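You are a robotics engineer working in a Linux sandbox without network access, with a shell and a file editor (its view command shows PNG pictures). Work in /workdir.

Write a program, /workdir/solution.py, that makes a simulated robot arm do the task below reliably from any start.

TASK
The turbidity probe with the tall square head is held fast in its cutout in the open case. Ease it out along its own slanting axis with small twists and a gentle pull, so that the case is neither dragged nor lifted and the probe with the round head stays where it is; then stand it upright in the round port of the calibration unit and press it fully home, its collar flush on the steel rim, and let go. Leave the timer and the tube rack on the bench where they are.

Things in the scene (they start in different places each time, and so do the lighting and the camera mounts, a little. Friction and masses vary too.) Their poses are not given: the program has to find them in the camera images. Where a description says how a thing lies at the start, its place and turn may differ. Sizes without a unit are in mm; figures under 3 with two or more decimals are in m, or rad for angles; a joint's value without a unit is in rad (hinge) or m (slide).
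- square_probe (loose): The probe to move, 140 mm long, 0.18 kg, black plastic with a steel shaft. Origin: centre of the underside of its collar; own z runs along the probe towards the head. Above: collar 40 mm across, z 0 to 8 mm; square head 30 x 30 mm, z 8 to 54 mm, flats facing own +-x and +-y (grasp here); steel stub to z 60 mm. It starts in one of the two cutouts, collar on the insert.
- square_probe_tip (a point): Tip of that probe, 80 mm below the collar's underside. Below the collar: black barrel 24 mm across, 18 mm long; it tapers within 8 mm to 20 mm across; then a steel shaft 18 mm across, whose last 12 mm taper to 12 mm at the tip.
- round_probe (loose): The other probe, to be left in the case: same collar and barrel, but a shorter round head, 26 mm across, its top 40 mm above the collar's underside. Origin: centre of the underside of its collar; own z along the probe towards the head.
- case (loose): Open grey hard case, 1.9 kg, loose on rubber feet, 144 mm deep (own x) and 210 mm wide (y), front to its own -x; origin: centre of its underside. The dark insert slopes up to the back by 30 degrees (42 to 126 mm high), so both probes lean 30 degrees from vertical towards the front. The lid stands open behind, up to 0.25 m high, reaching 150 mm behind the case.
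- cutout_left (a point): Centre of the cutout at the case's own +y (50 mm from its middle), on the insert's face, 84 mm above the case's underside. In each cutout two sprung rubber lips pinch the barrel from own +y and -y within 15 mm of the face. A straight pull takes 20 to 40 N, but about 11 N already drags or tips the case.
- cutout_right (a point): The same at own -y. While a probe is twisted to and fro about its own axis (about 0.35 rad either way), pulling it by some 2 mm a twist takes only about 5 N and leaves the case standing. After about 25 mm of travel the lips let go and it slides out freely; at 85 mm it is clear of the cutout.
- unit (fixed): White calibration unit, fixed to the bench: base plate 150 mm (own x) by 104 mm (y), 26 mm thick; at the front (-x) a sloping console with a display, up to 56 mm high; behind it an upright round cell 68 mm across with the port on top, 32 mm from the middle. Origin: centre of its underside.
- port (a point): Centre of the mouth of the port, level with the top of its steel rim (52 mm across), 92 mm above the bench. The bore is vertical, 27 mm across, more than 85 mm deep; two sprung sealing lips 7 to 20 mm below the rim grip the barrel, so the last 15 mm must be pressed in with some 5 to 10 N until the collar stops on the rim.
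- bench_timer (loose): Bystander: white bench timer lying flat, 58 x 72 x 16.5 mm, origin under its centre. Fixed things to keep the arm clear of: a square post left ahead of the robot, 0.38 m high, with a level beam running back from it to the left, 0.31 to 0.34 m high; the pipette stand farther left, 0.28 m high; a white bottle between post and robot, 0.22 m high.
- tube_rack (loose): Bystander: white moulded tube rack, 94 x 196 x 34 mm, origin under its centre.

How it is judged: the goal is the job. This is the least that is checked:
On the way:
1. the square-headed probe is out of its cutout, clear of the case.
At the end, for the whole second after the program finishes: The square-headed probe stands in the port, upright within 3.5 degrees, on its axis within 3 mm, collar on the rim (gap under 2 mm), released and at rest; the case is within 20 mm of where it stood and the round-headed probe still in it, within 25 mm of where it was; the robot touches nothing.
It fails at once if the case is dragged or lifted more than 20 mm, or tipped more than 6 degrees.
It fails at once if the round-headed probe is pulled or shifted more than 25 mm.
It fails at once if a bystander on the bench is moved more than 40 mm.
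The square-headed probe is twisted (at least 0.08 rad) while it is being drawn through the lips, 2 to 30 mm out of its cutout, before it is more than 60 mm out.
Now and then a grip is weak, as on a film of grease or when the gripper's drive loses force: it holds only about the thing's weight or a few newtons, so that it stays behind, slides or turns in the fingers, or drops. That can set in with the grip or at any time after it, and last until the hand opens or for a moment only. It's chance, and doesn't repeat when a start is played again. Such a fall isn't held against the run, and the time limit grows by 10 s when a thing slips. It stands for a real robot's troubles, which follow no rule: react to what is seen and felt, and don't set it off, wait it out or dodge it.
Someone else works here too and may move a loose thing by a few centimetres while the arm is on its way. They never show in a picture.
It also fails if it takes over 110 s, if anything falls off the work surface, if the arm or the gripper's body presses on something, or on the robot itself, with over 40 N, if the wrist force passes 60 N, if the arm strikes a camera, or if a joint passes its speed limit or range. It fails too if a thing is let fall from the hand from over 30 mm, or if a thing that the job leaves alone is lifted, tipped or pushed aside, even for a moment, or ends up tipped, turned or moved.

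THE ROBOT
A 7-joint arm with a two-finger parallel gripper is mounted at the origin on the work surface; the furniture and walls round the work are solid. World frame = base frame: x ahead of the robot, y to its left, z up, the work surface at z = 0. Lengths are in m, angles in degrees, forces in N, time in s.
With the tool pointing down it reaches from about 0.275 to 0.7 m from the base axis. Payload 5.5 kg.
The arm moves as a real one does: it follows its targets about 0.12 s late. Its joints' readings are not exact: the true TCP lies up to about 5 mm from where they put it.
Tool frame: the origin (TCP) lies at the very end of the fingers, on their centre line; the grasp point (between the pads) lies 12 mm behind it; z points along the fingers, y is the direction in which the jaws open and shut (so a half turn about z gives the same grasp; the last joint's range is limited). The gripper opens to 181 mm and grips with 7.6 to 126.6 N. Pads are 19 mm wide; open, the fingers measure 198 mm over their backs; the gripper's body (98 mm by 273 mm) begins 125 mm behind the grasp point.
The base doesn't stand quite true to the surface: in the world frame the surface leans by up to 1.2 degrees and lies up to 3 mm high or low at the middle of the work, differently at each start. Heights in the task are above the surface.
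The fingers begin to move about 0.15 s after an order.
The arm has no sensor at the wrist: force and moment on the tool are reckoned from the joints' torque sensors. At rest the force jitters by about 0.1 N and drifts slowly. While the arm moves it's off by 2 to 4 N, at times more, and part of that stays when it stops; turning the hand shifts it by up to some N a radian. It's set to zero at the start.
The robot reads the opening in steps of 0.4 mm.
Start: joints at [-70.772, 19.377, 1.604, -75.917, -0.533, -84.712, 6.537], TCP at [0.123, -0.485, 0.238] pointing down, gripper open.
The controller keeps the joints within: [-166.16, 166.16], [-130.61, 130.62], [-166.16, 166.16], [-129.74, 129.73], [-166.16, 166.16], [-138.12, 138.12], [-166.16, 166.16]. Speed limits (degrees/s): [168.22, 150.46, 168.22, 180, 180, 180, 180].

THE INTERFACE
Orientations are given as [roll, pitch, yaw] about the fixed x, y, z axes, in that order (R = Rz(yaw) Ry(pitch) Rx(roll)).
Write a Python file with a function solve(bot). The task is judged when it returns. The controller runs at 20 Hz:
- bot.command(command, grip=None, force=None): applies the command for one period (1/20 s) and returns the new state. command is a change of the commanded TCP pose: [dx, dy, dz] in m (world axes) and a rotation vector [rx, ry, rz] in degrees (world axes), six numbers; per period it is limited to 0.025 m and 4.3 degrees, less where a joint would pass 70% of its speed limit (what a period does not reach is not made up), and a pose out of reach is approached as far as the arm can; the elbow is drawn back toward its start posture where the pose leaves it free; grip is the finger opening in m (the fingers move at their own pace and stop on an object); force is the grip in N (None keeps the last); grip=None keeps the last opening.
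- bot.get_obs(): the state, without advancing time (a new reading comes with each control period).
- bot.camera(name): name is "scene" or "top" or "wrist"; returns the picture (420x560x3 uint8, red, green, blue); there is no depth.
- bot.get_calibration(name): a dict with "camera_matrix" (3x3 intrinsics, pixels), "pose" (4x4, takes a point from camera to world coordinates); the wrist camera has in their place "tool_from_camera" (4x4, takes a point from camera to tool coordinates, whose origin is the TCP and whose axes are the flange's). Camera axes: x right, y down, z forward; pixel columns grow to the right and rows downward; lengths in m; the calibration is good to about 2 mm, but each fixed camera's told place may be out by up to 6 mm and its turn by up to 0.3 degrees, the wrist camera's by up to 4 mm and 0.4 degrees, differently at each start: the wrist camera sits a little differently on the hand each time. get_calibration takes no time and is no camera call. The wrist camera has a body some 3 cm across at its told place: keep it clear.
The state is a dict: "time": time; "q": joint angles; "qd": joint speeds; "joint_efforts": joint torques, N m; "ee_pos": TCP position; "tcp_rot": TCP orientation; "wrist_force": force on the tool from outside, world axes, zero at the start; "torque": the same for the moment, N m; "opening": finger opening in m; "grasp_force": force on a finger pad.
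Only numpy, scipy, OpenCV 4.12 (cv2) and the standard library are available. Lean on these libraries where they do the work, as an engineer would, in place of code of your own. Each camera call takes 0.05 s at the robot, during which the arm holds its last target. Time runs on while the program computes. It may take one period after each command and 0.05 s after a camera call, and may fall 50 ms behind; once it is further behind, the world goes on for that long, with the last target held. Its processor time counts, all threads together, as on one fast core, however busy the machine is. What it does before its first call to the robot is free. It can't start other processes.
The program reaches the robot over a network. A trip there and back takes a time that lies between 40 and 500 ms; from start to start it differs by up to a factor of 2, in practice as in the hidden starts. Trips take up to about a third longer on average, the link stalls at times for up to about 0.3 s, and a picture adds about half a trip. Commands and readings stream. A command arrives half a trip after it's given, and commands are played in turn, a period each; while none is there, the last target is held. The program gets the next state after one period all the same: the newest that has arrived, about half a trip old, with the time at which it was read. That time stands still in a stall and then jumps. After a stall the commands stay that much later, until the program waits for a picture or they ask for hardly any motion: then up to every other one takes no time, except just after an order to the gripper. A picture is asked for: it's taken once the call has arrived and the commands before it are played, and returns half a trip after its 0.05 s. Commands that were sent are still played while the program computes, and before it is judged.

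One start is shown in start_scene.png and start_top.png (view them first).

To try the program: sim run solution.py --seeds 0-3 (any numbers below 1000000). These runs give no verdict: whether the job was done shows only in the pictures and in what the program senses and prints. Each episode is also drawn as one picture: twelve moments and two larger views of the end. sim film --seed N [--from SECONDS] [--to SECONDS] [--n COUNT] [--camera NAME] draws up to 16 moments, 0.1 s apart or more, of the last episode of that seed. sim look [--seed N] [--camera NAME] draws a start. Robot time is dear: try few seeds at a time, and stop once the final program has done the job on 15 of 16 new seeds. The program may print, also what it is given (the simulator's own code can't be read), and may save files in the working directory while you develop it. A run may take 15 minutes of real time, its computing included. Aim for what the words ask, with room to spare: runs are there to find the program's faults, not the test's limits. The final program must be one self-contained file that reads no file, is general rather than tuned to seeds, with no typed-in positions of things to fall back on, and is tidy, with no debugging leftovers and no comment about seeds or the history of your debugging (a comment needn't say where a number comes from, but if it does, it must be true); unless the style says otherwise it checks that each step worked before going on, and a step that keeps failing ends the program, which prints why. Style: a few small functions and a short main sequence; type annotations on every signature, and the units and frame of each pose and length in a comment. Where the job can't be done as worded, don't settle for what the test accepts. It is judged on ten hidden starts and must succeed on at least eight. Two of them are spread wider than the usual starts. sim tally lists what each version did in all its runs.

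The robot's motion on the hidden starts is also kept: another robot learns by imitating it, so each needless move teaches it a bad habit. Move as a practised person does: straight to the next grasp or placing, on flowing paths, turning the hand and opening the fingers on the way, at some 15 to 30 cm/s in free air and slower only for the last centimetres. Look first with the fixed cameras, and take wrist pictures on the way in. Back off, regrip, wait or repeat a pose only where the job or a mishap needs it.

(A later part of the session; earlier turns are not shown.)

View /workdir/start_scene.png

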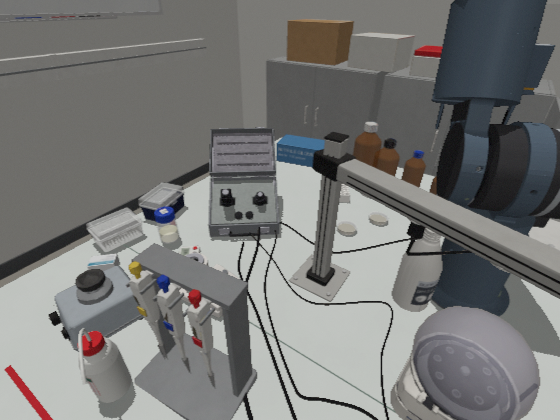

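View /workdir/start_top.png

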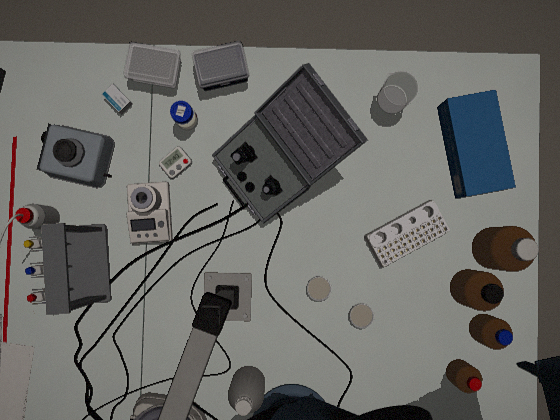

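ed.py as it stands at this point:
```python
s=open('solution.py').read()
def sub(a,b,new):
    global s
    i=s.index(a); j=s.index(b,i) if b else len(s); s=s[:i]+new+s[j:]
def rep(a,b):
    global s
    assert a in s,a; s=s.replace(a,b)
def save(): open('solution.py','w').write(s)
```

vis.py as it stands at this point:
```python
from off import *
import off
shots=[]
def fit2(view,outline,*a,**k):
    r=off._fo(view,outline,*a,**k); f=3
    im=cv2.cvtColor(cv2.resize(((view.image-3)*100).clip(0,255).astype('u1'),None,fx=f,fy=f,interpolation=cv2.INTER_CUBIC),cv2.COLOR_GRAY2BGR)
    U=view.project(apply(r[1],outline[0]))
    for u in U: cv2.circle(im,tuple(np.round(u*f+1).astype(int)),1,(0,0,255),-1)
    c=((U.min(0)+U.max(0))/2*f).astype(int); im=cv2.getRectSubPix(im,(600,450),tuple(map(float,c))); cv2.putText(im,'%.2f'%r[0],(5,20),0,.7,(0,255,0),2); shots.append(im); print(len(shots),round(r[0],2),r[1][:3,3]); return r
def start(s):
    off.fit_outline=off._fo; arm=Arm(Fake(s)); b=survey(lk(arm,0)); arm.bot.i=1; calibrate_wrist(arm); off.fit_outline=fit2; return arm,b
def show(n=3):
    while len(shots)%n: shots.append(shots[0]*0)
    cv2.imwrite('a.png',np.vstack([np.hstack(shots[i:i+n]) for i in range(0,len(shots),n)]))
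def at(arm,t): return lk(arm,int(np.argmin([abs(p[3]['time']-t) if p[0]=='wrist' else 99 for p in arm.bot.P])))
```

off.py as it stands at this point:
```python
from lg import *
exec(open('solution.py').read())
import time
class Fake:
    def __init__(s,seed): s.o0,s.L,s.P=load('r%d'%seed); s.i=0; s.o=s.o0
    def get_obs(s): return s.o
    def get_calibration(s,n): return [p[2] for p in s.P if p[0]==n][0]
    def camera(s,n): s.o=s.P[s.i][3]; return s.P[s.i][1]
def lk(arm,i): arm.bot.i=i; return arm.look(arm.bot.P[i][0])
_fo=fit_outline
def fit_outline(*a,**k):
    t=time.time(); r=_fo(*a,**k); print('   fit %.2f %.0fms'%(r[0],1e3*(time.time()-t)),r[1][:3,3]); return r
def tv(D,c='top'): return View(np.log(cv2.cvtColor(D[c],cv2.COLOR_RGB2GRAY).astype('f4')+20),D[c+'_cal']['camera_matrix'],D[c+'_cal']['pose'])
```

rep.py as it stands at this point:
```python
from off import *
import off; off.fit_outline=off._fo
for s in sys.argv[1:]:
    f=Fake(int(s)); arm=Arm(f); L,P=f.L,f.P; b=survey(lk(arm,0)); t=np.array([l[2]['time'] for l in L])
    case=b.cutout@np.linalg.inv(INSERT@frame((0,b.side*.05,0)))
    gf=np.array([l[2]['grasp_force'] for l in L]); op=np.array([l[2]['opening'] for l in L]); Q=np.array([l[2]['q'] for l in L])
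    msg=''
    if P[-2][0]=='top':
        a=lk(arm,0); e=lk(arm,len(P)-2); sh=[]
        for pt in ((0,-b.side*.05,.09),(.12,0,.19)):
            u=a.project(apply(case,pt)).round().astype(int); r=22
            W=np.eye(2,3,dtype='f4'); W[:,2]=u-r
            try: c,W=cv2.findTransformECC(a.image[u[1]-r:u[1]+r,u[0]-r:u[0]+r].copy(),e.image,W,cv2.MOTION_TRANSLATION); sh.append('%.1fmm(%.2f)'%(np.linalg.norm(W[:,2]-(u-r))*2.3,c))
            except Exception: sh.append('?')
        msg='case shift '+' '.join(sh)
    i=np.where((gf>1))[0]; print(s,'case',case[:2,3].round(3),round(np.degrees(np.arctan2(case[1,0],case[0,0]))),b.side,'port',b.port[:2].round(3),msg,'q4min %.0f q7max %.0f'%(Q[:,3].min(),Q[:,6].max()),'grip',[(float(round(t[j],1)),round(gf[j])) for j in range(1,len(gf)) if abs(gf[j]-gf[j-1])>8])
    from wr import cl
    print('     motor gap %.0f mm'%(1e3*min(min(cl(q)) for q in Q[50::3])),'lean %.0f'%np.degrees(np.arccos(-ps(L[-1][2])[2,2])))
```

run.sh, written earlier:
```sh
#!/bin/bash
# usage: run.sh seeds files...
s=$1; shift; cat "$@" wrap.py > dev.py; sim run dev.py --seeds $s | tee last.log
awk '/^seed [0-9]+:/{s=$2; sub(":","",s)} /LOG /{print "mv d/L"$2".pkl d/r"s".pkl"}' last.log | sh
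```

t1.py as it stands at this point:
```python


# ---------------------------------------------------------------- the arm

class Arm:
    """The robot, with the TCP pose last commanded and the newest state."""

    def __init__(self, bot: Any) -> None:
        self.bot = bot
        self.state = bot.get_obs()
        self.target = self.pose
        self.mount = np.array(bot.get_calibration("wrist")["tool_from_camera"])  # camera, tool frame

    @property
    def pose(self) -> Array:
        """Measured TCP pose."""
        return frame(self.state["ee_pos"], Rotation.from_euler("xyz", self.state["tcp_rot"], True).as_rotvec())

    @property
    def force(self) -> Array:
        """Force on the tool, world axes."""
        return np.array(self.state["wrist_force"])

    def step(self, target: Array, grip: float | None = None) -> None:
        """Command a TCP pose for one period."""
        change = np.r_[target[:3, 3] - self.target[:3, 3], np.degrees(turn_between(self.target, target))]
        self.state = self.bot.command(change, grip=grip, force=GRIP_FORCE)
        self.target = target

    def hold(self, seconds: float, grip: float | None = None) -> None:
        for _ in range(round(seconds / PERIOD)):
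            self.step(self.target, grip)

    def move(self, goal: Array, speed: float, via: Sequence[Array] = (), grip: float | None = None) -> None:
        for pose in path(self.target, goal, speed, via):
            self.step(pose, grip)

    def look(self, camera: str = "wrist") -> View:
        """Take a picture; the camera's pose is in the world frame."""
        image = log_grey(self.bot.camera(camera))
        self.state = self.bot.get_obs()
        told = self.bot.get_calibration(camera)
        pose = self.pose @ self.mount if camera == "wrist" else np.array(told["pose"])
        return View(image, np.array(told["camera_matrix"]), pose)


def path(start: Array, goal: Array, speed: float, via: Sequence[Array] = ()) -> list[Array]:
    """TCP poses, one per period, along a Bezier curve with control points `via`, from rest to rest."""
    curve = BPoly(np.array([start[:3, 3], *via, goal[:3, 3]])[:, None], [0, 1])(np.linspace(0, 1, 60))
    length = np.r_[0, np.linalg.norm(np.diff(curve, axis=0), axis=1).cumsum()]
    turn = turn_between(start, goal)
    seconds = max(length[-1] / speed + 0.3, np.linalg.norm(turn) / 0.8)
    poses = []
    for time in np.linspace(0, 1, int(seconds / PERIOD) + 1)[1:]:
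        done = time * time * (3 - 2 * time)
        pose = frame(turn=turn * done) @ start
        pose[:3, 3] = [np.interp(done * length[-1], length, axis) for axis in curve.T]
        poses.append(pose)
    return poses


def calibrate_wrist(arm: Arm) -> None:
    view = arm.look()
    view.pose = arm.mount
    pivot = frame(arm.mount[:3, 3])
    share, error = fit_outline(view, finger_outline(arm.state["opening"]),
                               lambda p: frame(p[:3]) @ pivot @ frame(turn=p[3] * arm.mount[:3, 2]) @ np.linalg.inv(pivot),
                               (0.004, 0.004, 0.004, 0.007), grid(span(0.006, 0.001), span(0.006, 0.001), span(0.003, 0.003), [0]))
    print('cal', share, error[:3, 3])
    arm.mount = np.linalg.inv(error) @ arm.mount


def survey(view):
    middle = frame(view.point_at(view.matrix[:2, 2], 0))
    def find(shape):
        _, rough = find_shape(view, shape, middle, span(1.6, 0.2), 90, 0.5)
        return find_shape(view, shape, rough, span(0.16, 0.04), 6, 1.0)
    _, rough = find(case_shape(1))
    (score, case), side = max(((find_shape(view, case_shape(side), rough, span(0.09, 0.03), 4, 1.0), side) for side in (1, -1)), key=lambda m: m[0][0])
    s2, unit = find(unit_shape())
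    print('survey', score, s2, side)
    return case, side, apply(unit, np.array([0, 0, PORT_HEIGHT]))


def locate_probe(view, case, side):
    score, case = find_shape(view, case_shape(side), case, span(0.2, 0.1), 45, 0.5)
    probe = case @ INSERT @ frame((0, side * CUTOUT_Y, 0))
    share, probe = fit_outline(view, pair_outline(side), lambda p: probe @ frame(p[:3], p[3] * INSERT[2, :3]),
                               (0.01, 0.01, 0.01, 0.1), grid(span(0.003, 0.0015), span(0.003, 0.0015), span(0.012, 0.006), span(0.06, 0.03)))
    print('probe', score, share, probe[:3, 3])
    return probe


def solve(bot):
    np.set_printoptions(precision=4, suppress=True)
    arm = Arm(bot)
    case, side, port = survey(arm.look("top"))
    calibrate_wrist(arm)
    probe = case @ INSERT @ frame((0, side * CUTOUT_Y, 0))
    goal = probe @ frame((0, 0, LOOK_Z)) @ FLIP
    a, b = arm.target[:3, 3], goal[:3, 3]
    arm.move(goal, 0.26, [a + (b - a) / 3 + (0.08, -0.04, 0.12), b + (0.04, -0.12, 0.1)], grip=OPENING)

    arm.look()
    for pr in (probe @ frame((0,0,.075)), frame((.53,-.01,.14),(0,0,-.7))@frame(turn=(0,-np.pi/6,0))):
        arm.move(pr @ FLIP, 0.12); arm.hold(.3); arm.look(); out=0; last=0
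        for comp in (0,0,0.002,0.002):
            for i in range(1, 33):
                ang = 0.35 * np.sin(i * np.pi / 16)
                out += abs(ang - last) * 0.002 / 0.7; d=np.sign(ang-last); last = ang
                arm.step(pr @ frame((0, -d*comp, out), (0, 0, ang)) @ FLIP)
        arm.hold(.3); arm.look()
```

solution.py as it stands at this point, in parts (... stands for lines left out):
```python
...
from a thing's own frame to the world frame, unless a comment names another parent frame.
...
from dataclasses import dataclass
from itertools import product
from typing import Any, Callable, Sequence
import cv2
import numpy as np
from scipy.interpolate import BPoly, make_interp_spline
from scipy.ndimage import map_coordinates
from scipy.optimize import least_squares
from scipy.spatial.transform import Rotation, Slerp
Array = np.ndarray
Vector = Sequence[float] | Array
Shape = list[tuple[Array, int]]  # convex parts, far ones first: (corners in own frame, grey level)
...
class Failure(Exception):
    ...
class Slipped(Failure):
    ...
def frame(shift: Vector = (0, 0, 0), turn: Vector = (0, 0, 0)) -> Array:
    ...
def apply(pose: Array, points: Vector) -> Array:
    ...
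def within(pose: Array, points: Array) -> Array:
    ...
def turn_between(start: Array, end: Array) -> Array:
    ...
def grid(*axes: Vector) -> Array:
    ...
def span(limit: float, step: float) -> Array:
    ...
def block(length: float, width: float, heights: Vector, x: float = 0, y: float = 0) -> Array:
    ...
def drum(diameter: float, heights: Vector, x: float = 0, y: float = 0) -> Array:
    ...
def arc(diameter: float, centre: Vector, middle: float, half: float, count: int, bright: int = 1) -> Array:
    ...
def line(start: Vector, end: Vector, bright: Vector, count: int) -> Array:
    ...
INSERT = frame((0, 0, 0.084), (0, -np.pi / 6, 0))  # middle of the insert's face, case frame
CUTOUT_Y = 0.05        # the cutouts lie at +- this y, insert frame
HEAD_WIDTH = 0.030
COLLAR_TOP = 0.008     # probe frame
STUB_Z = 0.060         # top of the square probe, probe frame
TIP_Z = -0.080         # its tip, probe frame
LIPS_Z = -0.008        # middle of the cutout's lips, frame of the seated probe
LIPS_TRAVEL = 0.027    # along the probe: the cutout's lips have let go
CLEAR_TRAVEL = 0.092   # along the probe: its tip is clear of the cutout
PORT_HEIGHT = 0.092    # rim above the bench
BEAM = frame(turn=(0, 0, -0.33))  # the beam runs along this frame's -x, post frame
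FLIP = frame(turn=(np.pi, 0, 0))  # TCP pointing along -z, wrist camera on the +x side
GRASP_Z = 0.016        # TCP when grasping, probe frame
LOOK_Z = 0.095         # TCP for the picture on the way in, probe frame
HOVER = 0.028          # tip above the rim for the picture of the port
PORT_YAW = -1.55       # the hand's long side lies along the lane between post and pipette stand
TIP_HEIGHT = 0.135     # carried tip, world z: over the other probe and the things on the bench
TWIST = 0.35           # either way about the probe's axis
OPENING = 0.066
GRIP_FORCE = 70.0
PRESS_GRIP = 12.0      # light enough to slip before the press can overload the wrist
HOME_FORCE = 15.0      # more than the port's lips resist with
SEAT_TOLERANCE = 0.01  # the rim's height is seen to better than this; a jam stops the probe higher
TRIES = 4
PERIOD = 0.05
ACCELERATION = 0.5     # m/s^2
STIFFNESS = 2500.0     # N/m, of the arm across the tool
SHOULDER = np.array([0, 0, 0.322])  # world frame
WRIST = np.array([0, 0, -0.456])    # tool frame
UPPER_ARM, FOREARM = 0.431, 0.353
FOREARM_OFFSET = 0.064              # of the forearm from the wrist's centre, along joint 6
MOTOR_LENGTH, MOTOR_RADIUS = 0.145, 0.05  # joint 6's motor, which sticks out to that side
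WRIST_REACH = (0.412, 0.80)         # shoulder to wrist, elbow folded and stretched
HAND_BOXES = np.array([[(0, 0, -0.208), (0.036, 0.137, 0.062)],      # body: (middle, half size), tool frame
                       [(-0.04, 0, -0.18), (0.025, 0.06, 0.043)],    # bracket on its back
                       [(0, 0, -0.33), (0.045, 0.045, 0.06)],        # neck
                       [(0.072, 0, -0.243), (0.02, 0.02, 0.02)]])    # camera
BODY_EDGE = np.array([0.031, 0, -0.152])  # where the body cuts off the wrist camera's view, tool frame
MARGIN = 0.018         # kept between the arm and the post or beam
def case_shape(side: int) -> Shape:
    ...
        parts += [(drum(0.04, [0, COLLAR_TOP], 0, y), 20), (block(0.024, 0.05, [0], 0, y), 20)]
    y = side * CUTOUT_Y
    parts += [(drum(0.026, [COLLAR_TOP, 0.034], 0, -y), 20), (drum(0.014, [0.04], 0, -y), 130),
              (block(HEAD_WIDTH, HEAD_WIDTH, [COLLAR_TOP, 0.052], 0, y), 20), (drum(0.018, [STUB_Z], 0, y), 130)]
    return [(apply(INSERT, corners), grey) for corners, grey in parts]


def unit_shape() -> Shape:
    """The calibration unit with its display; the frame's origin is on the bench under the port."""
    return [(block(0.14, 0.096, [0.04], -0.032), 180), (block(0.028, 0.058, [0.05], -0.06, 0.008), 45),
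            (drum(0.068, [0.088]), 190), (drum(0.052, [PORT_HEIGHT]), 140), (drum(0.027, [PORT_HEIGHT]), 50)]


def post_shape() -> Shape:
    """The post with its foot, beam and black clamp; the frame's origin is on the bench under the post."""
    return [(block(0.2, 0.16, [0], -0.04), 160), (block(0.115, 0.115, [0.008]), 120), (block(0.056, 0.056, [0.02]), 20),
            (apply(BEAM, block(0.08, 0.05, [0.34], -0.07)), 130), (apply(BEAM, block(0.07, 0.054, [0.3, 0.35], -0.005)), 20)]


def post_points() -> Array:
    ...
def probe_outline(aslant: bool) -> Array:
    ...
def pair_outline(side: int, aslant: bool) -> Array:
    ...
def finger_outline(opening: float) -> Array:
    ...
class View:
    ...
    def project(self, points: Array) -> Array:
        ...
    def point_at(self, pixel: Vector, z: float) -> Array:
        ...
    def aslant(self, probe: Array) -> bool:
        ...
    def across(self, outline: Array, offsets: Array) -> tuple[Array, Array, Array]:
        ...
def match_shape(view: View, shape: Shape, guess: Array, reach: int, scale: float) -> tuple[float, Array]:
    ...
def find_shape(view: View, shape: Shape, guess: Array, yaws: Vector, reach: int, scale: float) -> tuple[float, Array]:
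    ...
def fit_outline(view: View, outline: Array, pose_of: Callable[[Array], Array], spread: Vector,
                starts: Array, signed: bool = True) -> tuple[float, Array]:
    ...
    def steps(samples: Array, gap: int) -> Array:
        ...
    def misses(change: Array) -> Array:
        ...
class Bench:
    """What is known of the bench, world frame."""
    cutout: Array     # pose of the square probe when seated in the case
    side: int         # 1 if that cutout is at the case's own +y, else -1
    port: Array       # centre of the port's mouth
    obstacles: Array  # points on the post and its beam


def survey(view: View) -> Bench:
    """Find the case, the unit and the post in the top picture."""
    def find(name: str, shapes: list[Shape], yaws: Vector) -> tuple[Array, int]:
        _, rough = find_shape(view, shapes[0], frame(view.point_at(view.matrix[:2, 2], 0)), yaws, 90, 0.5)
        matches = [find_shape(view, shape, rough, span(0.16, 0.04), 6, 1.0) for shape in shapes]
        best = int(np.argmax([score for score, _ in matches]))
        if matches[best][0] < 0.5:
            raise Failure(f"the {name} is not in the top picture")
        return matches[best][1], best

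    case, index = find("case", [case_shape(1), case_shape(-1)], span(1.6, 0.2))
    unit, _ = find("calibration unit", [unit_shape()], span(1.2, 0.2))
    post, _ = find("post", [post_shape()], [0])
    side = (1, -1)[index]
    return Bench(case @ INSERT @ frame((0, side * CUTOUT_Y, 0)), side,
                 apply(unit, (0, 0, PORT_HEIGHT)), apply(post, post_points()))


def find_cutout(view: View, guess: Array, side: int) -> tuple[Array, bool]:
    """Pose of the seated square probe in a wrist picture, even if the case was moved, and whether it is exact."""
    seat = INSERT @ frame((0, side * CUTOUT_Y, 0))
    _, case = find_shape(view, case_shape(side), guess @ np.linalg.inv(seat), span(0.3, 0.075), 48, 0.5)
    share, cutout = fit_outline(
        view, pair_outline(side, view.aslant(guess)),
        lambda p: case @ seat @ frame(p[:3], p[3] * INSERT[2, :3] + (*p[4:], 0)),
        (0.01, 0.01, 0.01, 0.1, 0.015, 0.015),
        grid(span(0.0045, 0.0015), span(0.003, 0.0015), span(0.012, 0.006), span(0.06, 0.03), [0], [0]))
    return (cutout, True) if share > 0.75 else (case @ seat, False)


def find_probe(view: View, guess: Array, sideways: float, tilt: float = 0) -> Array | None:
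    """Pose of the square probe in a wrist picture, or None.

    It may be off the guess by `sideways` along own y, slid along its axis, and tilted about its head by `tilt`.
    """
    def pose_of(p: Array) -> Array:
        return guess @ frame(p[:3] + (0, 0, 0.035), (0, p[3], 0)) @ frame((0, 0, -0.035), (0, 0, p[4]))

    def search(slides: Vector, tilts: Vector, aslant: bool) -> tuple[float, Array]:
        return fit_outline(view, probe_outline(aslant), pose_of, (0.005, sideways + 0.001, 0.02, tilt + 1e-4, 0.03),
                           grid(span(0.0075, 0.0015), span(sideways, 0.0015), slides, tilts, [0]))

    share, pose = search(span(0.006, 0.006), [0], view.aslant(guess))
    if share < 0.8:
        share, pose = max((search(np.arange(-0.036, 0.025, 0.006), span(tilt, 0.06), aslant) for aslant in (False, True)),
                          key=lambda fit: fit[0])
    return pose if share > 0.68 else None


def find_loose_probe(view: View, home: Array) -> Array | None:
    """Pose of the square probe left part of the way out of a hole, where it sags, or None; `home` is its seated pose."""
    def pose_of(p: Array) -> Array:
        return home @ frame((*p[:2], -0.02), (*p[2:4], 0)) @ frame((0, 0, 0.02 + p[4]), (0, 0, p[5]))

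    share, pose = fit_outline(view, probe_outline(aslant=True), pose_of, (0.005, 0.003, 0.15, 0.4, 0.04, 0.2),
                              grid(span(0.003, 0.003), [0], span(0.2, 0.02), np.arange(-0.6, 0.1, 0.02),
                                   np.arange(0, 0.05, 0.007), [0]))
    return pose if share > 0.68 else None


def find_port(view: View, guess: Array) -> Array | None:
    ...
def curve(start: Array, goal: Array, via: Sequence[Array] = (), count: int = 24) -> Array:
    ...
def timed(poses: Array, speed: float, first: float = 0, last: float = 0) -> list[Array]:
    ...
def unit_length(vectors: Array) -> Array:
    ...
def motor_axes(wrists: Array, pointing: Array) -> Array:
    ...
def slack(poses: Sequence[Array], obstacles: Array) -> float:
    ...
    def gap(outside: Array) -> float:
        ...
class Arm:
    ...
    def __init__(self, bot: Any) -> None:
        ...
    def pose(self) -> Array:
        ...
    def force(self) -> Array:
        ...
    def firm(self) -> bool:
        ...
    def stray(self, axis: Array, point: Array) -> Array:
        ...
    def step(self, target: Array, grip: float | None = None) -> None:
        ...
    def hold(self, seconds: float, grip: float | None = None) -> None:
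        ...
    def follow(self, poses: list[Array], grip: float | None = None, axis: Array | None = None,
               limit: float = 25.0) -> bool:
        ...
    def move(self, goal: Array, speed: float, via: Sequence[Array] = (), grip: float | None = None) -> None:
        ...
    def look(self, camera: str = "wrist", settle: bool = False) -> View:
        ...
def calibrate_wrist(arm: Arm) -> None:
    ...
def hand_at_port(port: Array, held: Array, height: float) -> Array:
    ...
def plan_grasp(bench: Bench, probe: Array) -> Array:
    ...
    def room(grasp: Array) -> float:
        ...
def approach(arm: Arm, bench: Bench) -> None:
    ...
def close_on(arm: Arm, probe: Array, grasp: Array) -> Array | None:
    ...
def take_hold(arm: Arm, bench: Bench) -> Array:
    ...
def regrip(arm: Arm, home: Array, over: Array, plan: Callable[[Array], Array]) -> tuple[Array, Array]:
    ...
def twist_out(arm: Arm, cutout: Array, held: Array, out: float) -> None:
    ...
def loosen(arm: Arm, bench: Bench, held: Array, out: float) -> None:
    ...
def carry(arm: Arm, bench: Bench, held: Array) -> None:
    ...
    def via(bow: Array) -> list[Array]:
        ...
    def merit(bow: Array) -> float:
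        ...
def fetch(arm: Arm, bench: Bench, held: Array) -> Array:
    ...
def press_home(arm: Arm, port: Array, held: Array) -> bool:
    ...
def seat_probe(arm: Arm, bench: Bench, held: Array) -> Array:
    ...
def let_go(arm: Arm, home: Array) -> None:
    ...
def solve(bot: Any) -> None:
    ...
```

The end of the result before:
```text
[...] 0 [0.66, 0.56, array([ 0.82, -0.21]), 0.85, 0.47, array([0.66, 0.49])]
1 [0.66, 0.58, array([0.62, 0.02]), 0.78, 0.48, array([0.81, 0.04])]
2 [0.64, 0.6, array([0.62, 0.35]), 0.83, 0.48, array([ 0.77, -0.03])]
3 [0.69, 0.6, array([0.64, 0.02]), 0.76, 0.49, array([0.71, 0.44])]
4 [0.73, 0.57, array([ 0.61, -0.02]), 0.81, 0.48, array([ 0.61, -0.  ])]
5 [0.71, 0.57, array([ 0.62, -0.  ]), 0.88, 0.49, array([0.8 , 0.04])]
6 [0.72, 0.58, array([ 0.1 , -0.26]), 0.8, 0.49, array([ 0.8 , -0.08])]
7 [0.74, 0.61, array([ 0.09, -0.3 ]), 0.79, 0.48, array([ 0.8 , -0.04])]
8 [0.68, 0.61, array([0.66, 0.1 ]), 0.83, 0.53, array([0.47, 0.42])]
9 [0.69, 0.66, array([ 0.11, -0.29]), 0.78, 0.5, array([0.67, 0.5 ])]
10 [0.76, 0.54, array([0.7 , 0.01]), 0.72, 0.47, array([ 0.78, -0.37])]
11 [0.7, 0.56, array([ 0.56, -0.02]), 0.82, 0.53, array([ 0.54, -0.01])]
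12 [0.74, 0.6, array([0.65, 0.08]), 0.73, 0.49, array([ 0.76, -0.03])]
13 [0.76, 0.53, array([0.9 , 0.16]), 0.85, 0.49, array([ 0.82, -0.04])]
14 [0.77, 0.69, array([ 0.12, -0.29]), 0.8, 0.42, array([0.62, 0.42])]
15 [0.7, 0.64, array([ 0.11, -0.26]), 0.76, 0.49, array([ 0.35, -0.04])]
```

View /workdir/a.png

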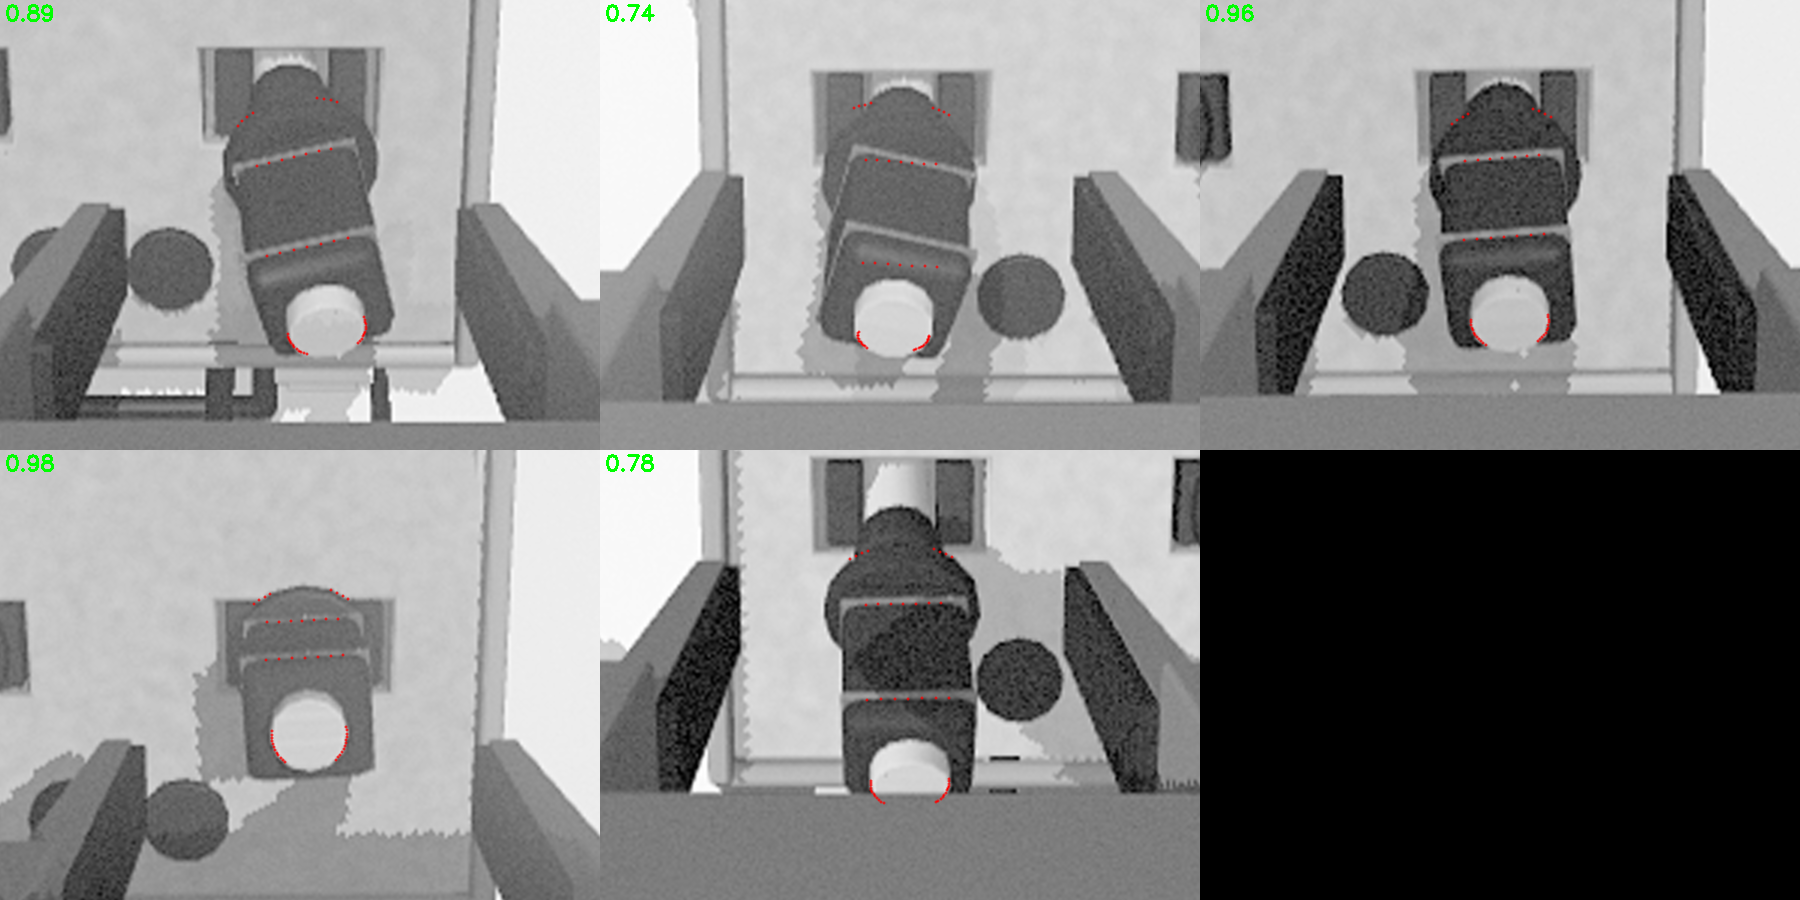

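```bash
cd /workdir; python3 - <<'E'
from ed import *
sub('''    share, pose = fit_outline(view, probe_outline(aslant=True)''',"    return pose if share",'''    starts = grid(span(0.003, 0.003), [0], span(0.14, 0.02), np.arange(-0.6, 0.1, 0.02), np.arange(0, 0.045, 0.007),
                  span(0.2, 0.2))
    possible = -starts[:, 3] < 0.12 + 14 * starts[:, 4]  # it can only sag as far as it stands out
    share, pose = fit_outline(view, probe_outline(aslant=True), pose_of, (0.005, 0.003, 0.15, 0.4, 0.04, 0.2),
                              starts[possible])
''')
save()
E
python3 - <<'E'
from vis import *
for s,t in ((15,17.2),(13,18.4),(10,15.3),(14,9.5),(11,18.8)):
    arm,b=start(s); off.fit_outline=off._fo; b.cutout,ok=find_cutout(lk(arm,2),b.cutout,b.side); off.fit_outline=fit2; t0=time.time()
    p=find_loose_probe(at(arm,t),b.cutout); print(s,p is not None and (within(b.cutout,p[:3,3])*1e3,np.degrees(turn_between(b.cutout,p))@b.cutout[:3,:3]),time.time()-t0)
ims=[]
for s in range(16):
    arm=Arm(Fake(s)); v=lk(arm,0); m=frame(v.point_at(v.matrix[:2,2],0)); _,T=find_shape(v,unit_shape(),m,span(1.2,.2),90,.5); _,T=find_shape(v,unit_shape(),T,span(.16,.02),6,1.)
    G=np.array([[(x,y,.05 if x<-.036 else .09) for y in np.arange(.07,-.07,-.0005)] for x in np.arange(.06,-.12,-.0005)]); U=v.project(apply(T,G)).astype('f4')
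    ims.append(cv2.remap(np.exp(v.image)-20,U,None,cv2.INTER_CUBIC).clip(0,255).astype('u1'))
ims[-1]=np.median(ims,0).astype('u1')
cv2.imwrite('a.png',np.vstack([np.hstack(ims[:8]),np.hstack(ims[8:])]))
E
```

View /workdir/a.png

```text
1 0.91 [0.5558 0.0694 0.0962]
15 (array([-9.8666, -4.015 , 22.7377]), array([  3.3898, -20.4383,  13.6698])) 0.762876033782959
2 0.91 [0.6469 0.1396 0.096 ]
13 (array([-9.584 ,  1.5729, 23.0188]), array([  0.57  , -19.7105, -14.114 ])) 0.6625308990478516
3 0.96 [0.5795 0.0145 0.098 ]
10 (array([-10.1315,   0.3086,  22.7411]), array([ -0.0281, -20.96  ,   4.3181])) 0.7421581745147705
4 0.98 [0.5915 0.0069 0.0834]
14 (array([-3.3709, -0.4563,  0.9908]), array([ 0.6853, -1.2447,  3.0548])) 0.6398742198944092
5 0.78 [0.5911 0.114  0.096 ]
11 (array([-19.1347,  -0.0745,  29.8062]), array([  1.0455, -25.913 ,   0.936 ])) 0.7699949741363525
```

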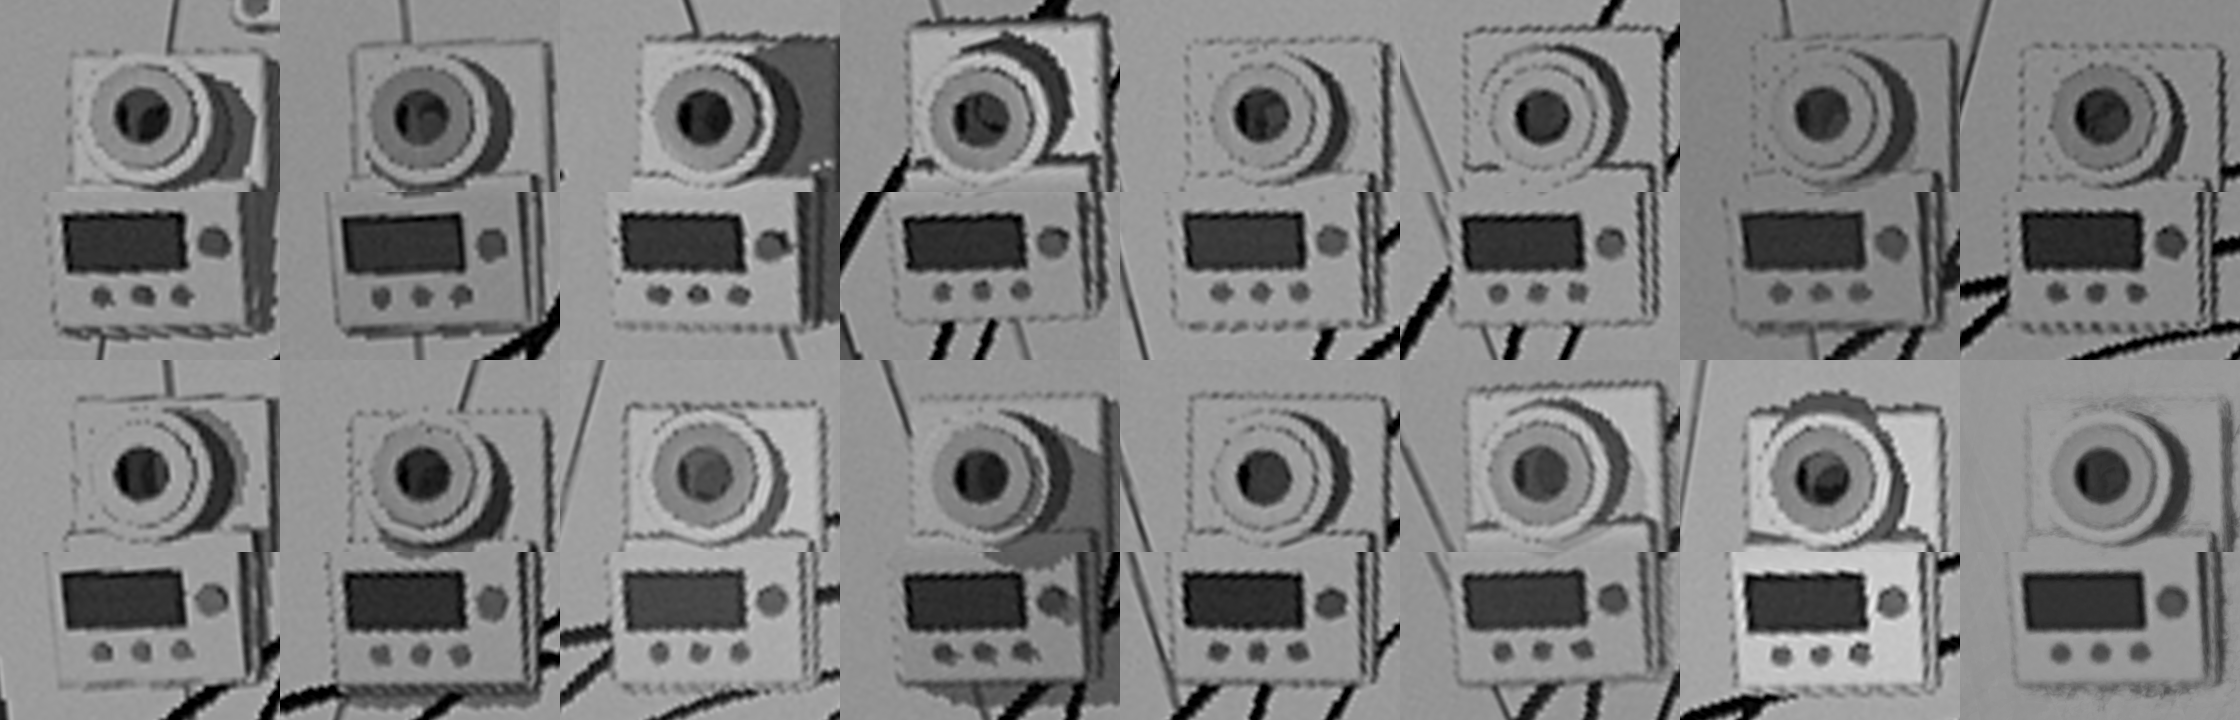

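```bash
cd /workdir; python3 - <<'E'
from ed import *
sub("def unit_shape","def post_shape",'''def unit_shape() -> Shape:
    """The calibration unit's console and cell top; the frame's origin is on the bench under the port."""
    console = [(block(0.059, 0.094, [0.05], -0.068), 165), (block(0.029, 0.06, [0.05], -0.06, 0.0085), 45),
               (drum(0.016, [0.05], -0.061, -0.036), 80), *((drum(0.01, [0.05], -0.0865, y), 85) for y in span(0.02, 0.02))]
    return [*console, (drum(0.066, [0.088]), 165), (drum(0.052, [PORT_HEIGHT]), 145), (drum(0.027, [PORT_HEIGHT]), 45)]


''')
rep('''        _, rough = find_shape(view, shapes[0], frame(view.point_at(view.matrix[:2, 2], 0)), yaws, 90, 0.5)
        matches = [find_shape(view, shape, rough, span(0.16, 0.04), 6, 1.0) for shape in shapes]
        best = int(np.argmax([score for score, _ in matches]))
        if matches[best][0] < 0.5:
            raise Failure(f"the {name} is not in the top picture")
        return matches[best][1], best
''','''        middle = frame(view.point_at(view.matrix[:2, 2], 0))
        rough = sorted((find_shape(view, shapes[0], middle, [yaw], 90, 0.5) for yaw in yaws), key=lambda match: -match[0])
        score, pose, index = max(((*find_shape(view, shape, guess, span(0.12, 0.04), 6, 1.0), index)
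                                  for _, guess in rough[:2] for index, shape in enumerate(shapes)),
                                 key=lambda match: match[0])
        if score < 0.65:
            raise Failure(f"the {name} is not in the top picture")
        return pose, index
''')
rep("def find(name: str, shapes: list[Shape], yaws: Vector) -> tuple[Array, int]:\n",'def find(name: str, shapes: list[Shape], yaws: Vector) -> tuple[Array, int]:\n        """Pose of a thing, and which of its possible shapes it has."""\n')
save()
E
python3 - <<'E'
from off import *
for s in range(16):
    arm=Arm(Fake(s)); v=lk(arm,0); t=time.time(); b=survey(v); out=[round(time.time()-t,2),b.side,b.port]
    for sh,yaws,p,r in ((unit_shape(),span(1.2,.2),b.port,32),(post_shape(),[0],b.obstacles[16],30)):
        m=frame(v.point_at(v.matrix[:2,2],0)); a,T=find_shape(v,sh,m,yaws,90,.5); a2=find_shape(v,sh,T,span(.12,.04),6,1.)[0]; im=v.image.copy(); cv2.circle(v.image,tuple(v.project(p-(.03,0,0)).astype(int)),r+5,5.,-1)
        c,T=find_shape(v,sh,m,yaws,90,.5); out+=['|',round(a,2),round(a2,2),round(c,2),round(find_shape(v,sh,T,span(.12,.04),6,1.)[0],2)]; v.image=im
    print(s,*out)
E
```

```text
0 0.28 1 [0.5911 0.3696 0.092 ] | 0.75 0.88 0.58 0.55 | 0.81 0.9 0.64 0.57
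1 0.27 1 [0.5527 0.3634 0.092 ] | 0.74 0.85 0.58 0.56 | 0.83 0.89 0.68 0.49
2 0.28 1 [0.6004 0.3725 0.092 ] | 0.76 0.83 0.55 0.54 | 0.81 0.91 0.62 0.58
3 0.29 -1 [0.3965 0.349  0.092 ] | 0.81 0.91 0.56 0.57 | 0.82 0.92 0.6 0.7
4 0.28 1 [0.5914 0.2819 0.092 ] | 0.84 0.89 0.56 0.52 | 0.82 0.9 0.61 0.64
5 0.28 1 [0.4648 0.3031 0.092 ] | 0.8 0.87 0.56 0.55 | 0.8 0.89 0.7 0.38
6 0.27 -1 [0.5381 0.3444 0.092 ] | 0.85 0.89 0.57 0.51 | 0.79 0.9 0.63 0.57
7 0.28 -1 [0.5325 0.2901 0.092 ] | 0.77 0.89 0.61 0.58 | 0.82 0.92 0.7 0.38
8 0.28 -1 [0.5278 0.3786 0.092 ] | 0.82 0.88 0.59 0.56 | 0.82 0.91 0.81 0.38
9 0.28 -1 [0.5306 0.3693 0.092 ] | 0.76 0.9 0.64 0.62 | 0.82 0.89 0.67 0.21
10 0.28 -1 [0.5233 0.2986 0.092 ] | 0.8 0.89 0.56 0.53 | 0.81 0.84 0.6 0.65
11 0.28 1 [0.5276 0.3313 0.092 ] | 0.85 0.88 0.55 0.52 | 0.82 0.9 0.63 0.57
12 0.27 -1 [0.5152 0.2971 0.092 ] | 0.86 0.9 0.55 0.52 | 0.83 0.93 0.74 0.3
13 0.28 1 [0.5286 0.3057 0.092 ] | 0.87 0.89 0.56 0.49 | 0.81 0.91 0.68 0.28
14 0.29 -1 [0.5539 0.2981 0.092 ] | 0.84 0.89 0.66 0.63 | 0.77 0.84 0.64 0.48
15 0.28 -1 [0.5941 0.2954 0.092 ] | 0.8 0.88 0.62 0.65 | 0.73 0.88 0.71 0.55
```

```bash
cd /workdir; python3 - <<'E'
from off import *
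sh=post_shape()
for s in range(16):
    arm=Arm(Fake(s)); v=lk(arm,0); out=[]
    m=frame(v.point_at(v.matrix[:2,2],0)); a,T=find_shape(v,sh,m,[0],90,.5); 
    m2=frame((.3,.2,0)); a2,T2=find_shape(v,sh,m2,[0],35,.5)
    u=v.project(T[:3,3]).astype(int); v.image[u[1]-35:u[1]+70,u[0]-50:u[0]+40]=np.median(v.image)
    c,T=find_shape(v,sh,m,[0],90,.5); c2,T2=find_shape(v,sh,m2,[0],35,.5); print(s,round(a,2),round(c,2),T[:2,3],'|',round(a2,2),round(c2,2))
E
```

```text
0 0.81 0.64 [ 0.6255 -0.1404] | 0.84 0.26
1 0.83 0.68 [ 0.7196 -0.1613] | 0.85 0.2
2 0.81 0.62 [ 0.5952 -0.1746] | 0.85 0.23
3 0.82 0.6 [0.8739 0.4164] | 0.86 0.23
4 0.82 0.61 [ 0.5949 -0.2912] | 0.87 0.39
5 0.8 0.7 [ 0.7061 -0.1808] | 0.81 0.24
6 0.79 0.63 [0.7822 0.1625] | 0.86 0.22
7 0.82 0.7 [ 0.7005 -0.1773] | 0.85 0.23
8 0.82 0.81 [ 0.7288 -0.1679] | 0.88 0.28
9 0.82 0.67 [ 0.7153 -0.1864] | 0.86 0.21
10 0.81 0.6 [ 0.6018 -0.3014] | 0.78 0.25
11 0.82 0.63 [0.8634 0.4233] | 0.89 0.28
12 0.83 0.74 [ 0.7556 -0.1817] | 0.9 0.2
13 0.81 0.68 [ 0.7366 -0.187 ] | 0.85 0.22
14 0.77 0.64 [ 0.3437 -0.139 ] | 0.8 0.3
15 0.73 0.71 [0.7839 0.3118] | 0.82 0.21
```

```bash
cd /workdir; python3 - <<'E'
from ed import *
sub("def survey","def find_cutout",'''def find_thing(view: View, name: str, shapes: list[Shape], middle: Array, yaws: Vector, reach: int) -> tuple[Array, int]:
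    """Pose of a thing on the bench within `reach` pixels of the point `middle`, and which of the shapes it has."""
    rough = sorted((find_shape(view, shapes[0], frame(middle), [yaw], reach // 2, 0.5) for yaw in yaws),
                   key=lambda match: -match[0])
    score, pose, index = max(((*find_shape(view, shape, guess, span(0.12, 0.04), 6, 1.0), index)
                              for _, guess in rough[:2] for index, shape in enumerate(shapes)),
                             key=lambda match: match[0])
    if score < 0.68:
        raise Failure(f"the {name} is not in the top picture")
    return pose, index


def survey(view: View) -> Bench:
    """Find the case, the unit and, between the unit and the robot, the post in the top picture."""
    middle = view.point_at(view.matrix[:2, 2], 0)
    case, index = find_thing(view, "case", [case_shape(1), case_shape(-1)], middle, span(1.6, 0.2), 180)
    unit, _ = find_thing(view, "calibration unit", [unit_shape()], middle, span(1.2, 0.15), 180)
    post, _ = find_thing(view, "post", [post_shape()], unit[:3, 3] / 2, [0], 80)
    side = (1, -1)[index]
    return Bench(case @ INSERT @ frame((0, side * CUTOUT_Y, 0)), side,
                 apply(unit, (0, 0, PORT_HEIGHT)), apply(post, post_points()))


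''')
save()
w=open('inj.py').read()
w=w.replace("    class B:","""    if kind[0]=='m':
        global survey
        s0=survey; d=[float(x) for x in kind[1:].split(',')]
        def survey(v):
            b=s0(v); b.cutout=frame(b.cutout[:3,3]+(d[0],d[1],0),(0,0,d[2]))@frame(-b.cutout[:3,3])@b.cutout; return b
    class B:""")
open('inj.py','w').write(w)
E
python3 - <<'E'
from off import *
for s in range(16):
    arm=Arm(Fake(s)); b=survey(lk(arm,0)); print(b.obstacles[16,:2],end=' ')
E
echo "p g16 b30 m.028,.032,.12" > mode.txt; for s in 16 15 17 18; do ./run.sh $s solution.py inj.py | grep -v -e drawn -e LOG -e 'run$'; done;  python3 rep.py 16 15 17 18
```

```text
[0.3164 0.1677] [0.3162 0.1753] [0.3171 0.1663] [0.3107 0.1621] [0.3137 0.1726] [0.3131 0.1639] [0.3179 0.1649] [0.3116 0.1634] [0.3165 0.167 ] [0.325  0.1739] [0.3168 0.1694] [0.3063 0.1683] [0.3126 0.1755] [0.317  0.1712] [0.3109 0.1756] [0.3121 0.1666] seed 16: ran (25.17 s, 0.58 s of it while the program computed)
  peaks (forces smoothed over 0.04 s; joint_speed as a share of its limit): {'wrist_N': 26.2, 'joint_speed': 0.43}
  printed:
    INJECT p
      t=0.8 fit40 0.97 [-2.9  2.  -2.4]
      t=4.4 fit104 1.00 [566.7  18.4  85.4]
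      t=5.9 fit66 1.00 [565.6  19.5  85.6]
      t=15.7 fit66 0.97 [555.   28.1 109.6]
      t=18.8 fit66 1.00 [511.4 315.9 202.7]
      t=18.8 fit52 0.96 [516.5 324.   92.2]
      t=21.6 fit66 0.97 [517.5 325.1  92.5]
      t=23.3 fit66 0.89 [517.5 325.8  91. ]
    The probe is home in the port.
seed 15: ran (35.06 s, 1.48 s of it while the program computed)
  peaks (forces smoothed over 0.04 s; joint_speed as a share of its limit): {'wrist_N': 22.39, 'joint_speed': 0.42}
  printed:
    INJECT g16
      t=0.8 fit40 1.00 [-0.6 -1.6 -3. ]
      t=4.5 fit104 1.00 [570.3  55.2  80.3]
      t=5.9 fit46 1.00 [569.3  57.   78.6]
      t=15.8 fit46 0.52 [568.7  59.9 103.2]
      t=15.8 fit66 0.47 [564.8  63.2 103.1]
      t=15.9 fit46 0.52 [570.7  54.4  80.4]
    Taking hold again: the probe is not held fast.
      t=18.3 fit46 0.93 [555.8  69.9  96.1]
      t=19.7 fit46 0.96 [555.4  69.1  94.2]
      t=23.9 fit46 0.93 [558.4  67.7 101.6]
      t=26.8 fit46 0.96 [594.3 295.7 202.1]
      t=26.8 fit52 1.00 [598.2 295.4  94. ]
      t=33.2 fit46 0.93 [598.9 298.   87.5]
    The probe is home in the port.
seed 17: stopped at 23.09 s: the force at the wrist passed 60 N (23.09 s, 1.44 s of it while the program computed)
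  peaks (forces smoothed over 0.04 s; joint_speed as a share of its limit): {'wrist_N': 62.76, 'joint_speed': 0.42}
  printed:
    INJECT b30
      t=1.0 fit40 1.00 [ 1.8  2.  -3.2]
      t=4.6 fit104 1.00 [586.6  -8.5  82.5]
      t=6.3 fit66 1.00 [585.1  -7.2  82.5]
      t=16.1 fit66 0.98 [ 5.737e+02 -2.000e-01  1.072e+02]
    Taking hold again: the probe slid out of the fingers.
      t=20.1 fit46 0.89 [560.9  10.2 101.3]
      t=21.7 fit46 0.92 [560.   11.  100.1]
seed 18: ran (28.28 s, 0.68 s of it while the program computed)
  peaks (forces smoothed over 0.04 s; joint_speed as a share of its limit): {'wrist_N': 28.59, 'joint_speed': 0.41}
  printed:
    INJECT m.028,.032,.12
      t=0.8 fit40 0.97 [-2.8  2.9 -3.1]
      t=5.2 fit104 0.88 [633.   83.8  86.1]
      t=6.3 fit104 1.00 [631.8  85.1  85.6]
      t=7.8 fit66 1.00 [632.9  85.8  85.8]
      t=17.5 fit66 0.94 [622.3  93.1 109.3]
      t=20.6 fit66 0.98 [517.4 387.9 202.2]
      t=20.7 fit52 1.00 [515.3 386.3  90.9]
      t=26.3 fit66 1.00 [514.  387.6  90.1]
    The probe is home in the port.
16 case [0.596 0.044] -46 -1 port [0.511 0.316] case shift 0.3mm(1.00) 0.4mm(0.97) q4min -116 q7max 127 grip [(6.8, 70), (19.6, 12), (20.4, 0), (20.7, 10), (21.9, 1)]
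     motor gap 22 mm lean 1
15 case [0.608 0.084] -53 -1 port [0.594 0.295] case shift 3.0mm(0.99) 1.1mm(0.97) q4min -108 q7max 118 grip [(6.8, 70), (12.1, 1), (20.5, 31), (20.5, 69), (27.4, 12), (31.9, 0)]
     motor gap 63 mm lean 17
17 case [0.613 0.026] -46 -1 port [0.411 0.373]  q4min -117 q7max 109 grip [(7.3, 70), (17.1, 0), (22.6, 70)]
     motor gap 14 mm lean 33
18 case [0.598 0.049] -46 1 port [0.517 0.388] case shift 0.3mm(1.00) 0.4mm(0.91) q4min -106 q7max 134 grip [(8.7, 59), (8.7, 70), (21.4, 12), (25.0, 0)]
     motor gap 73 mm lean 1
```

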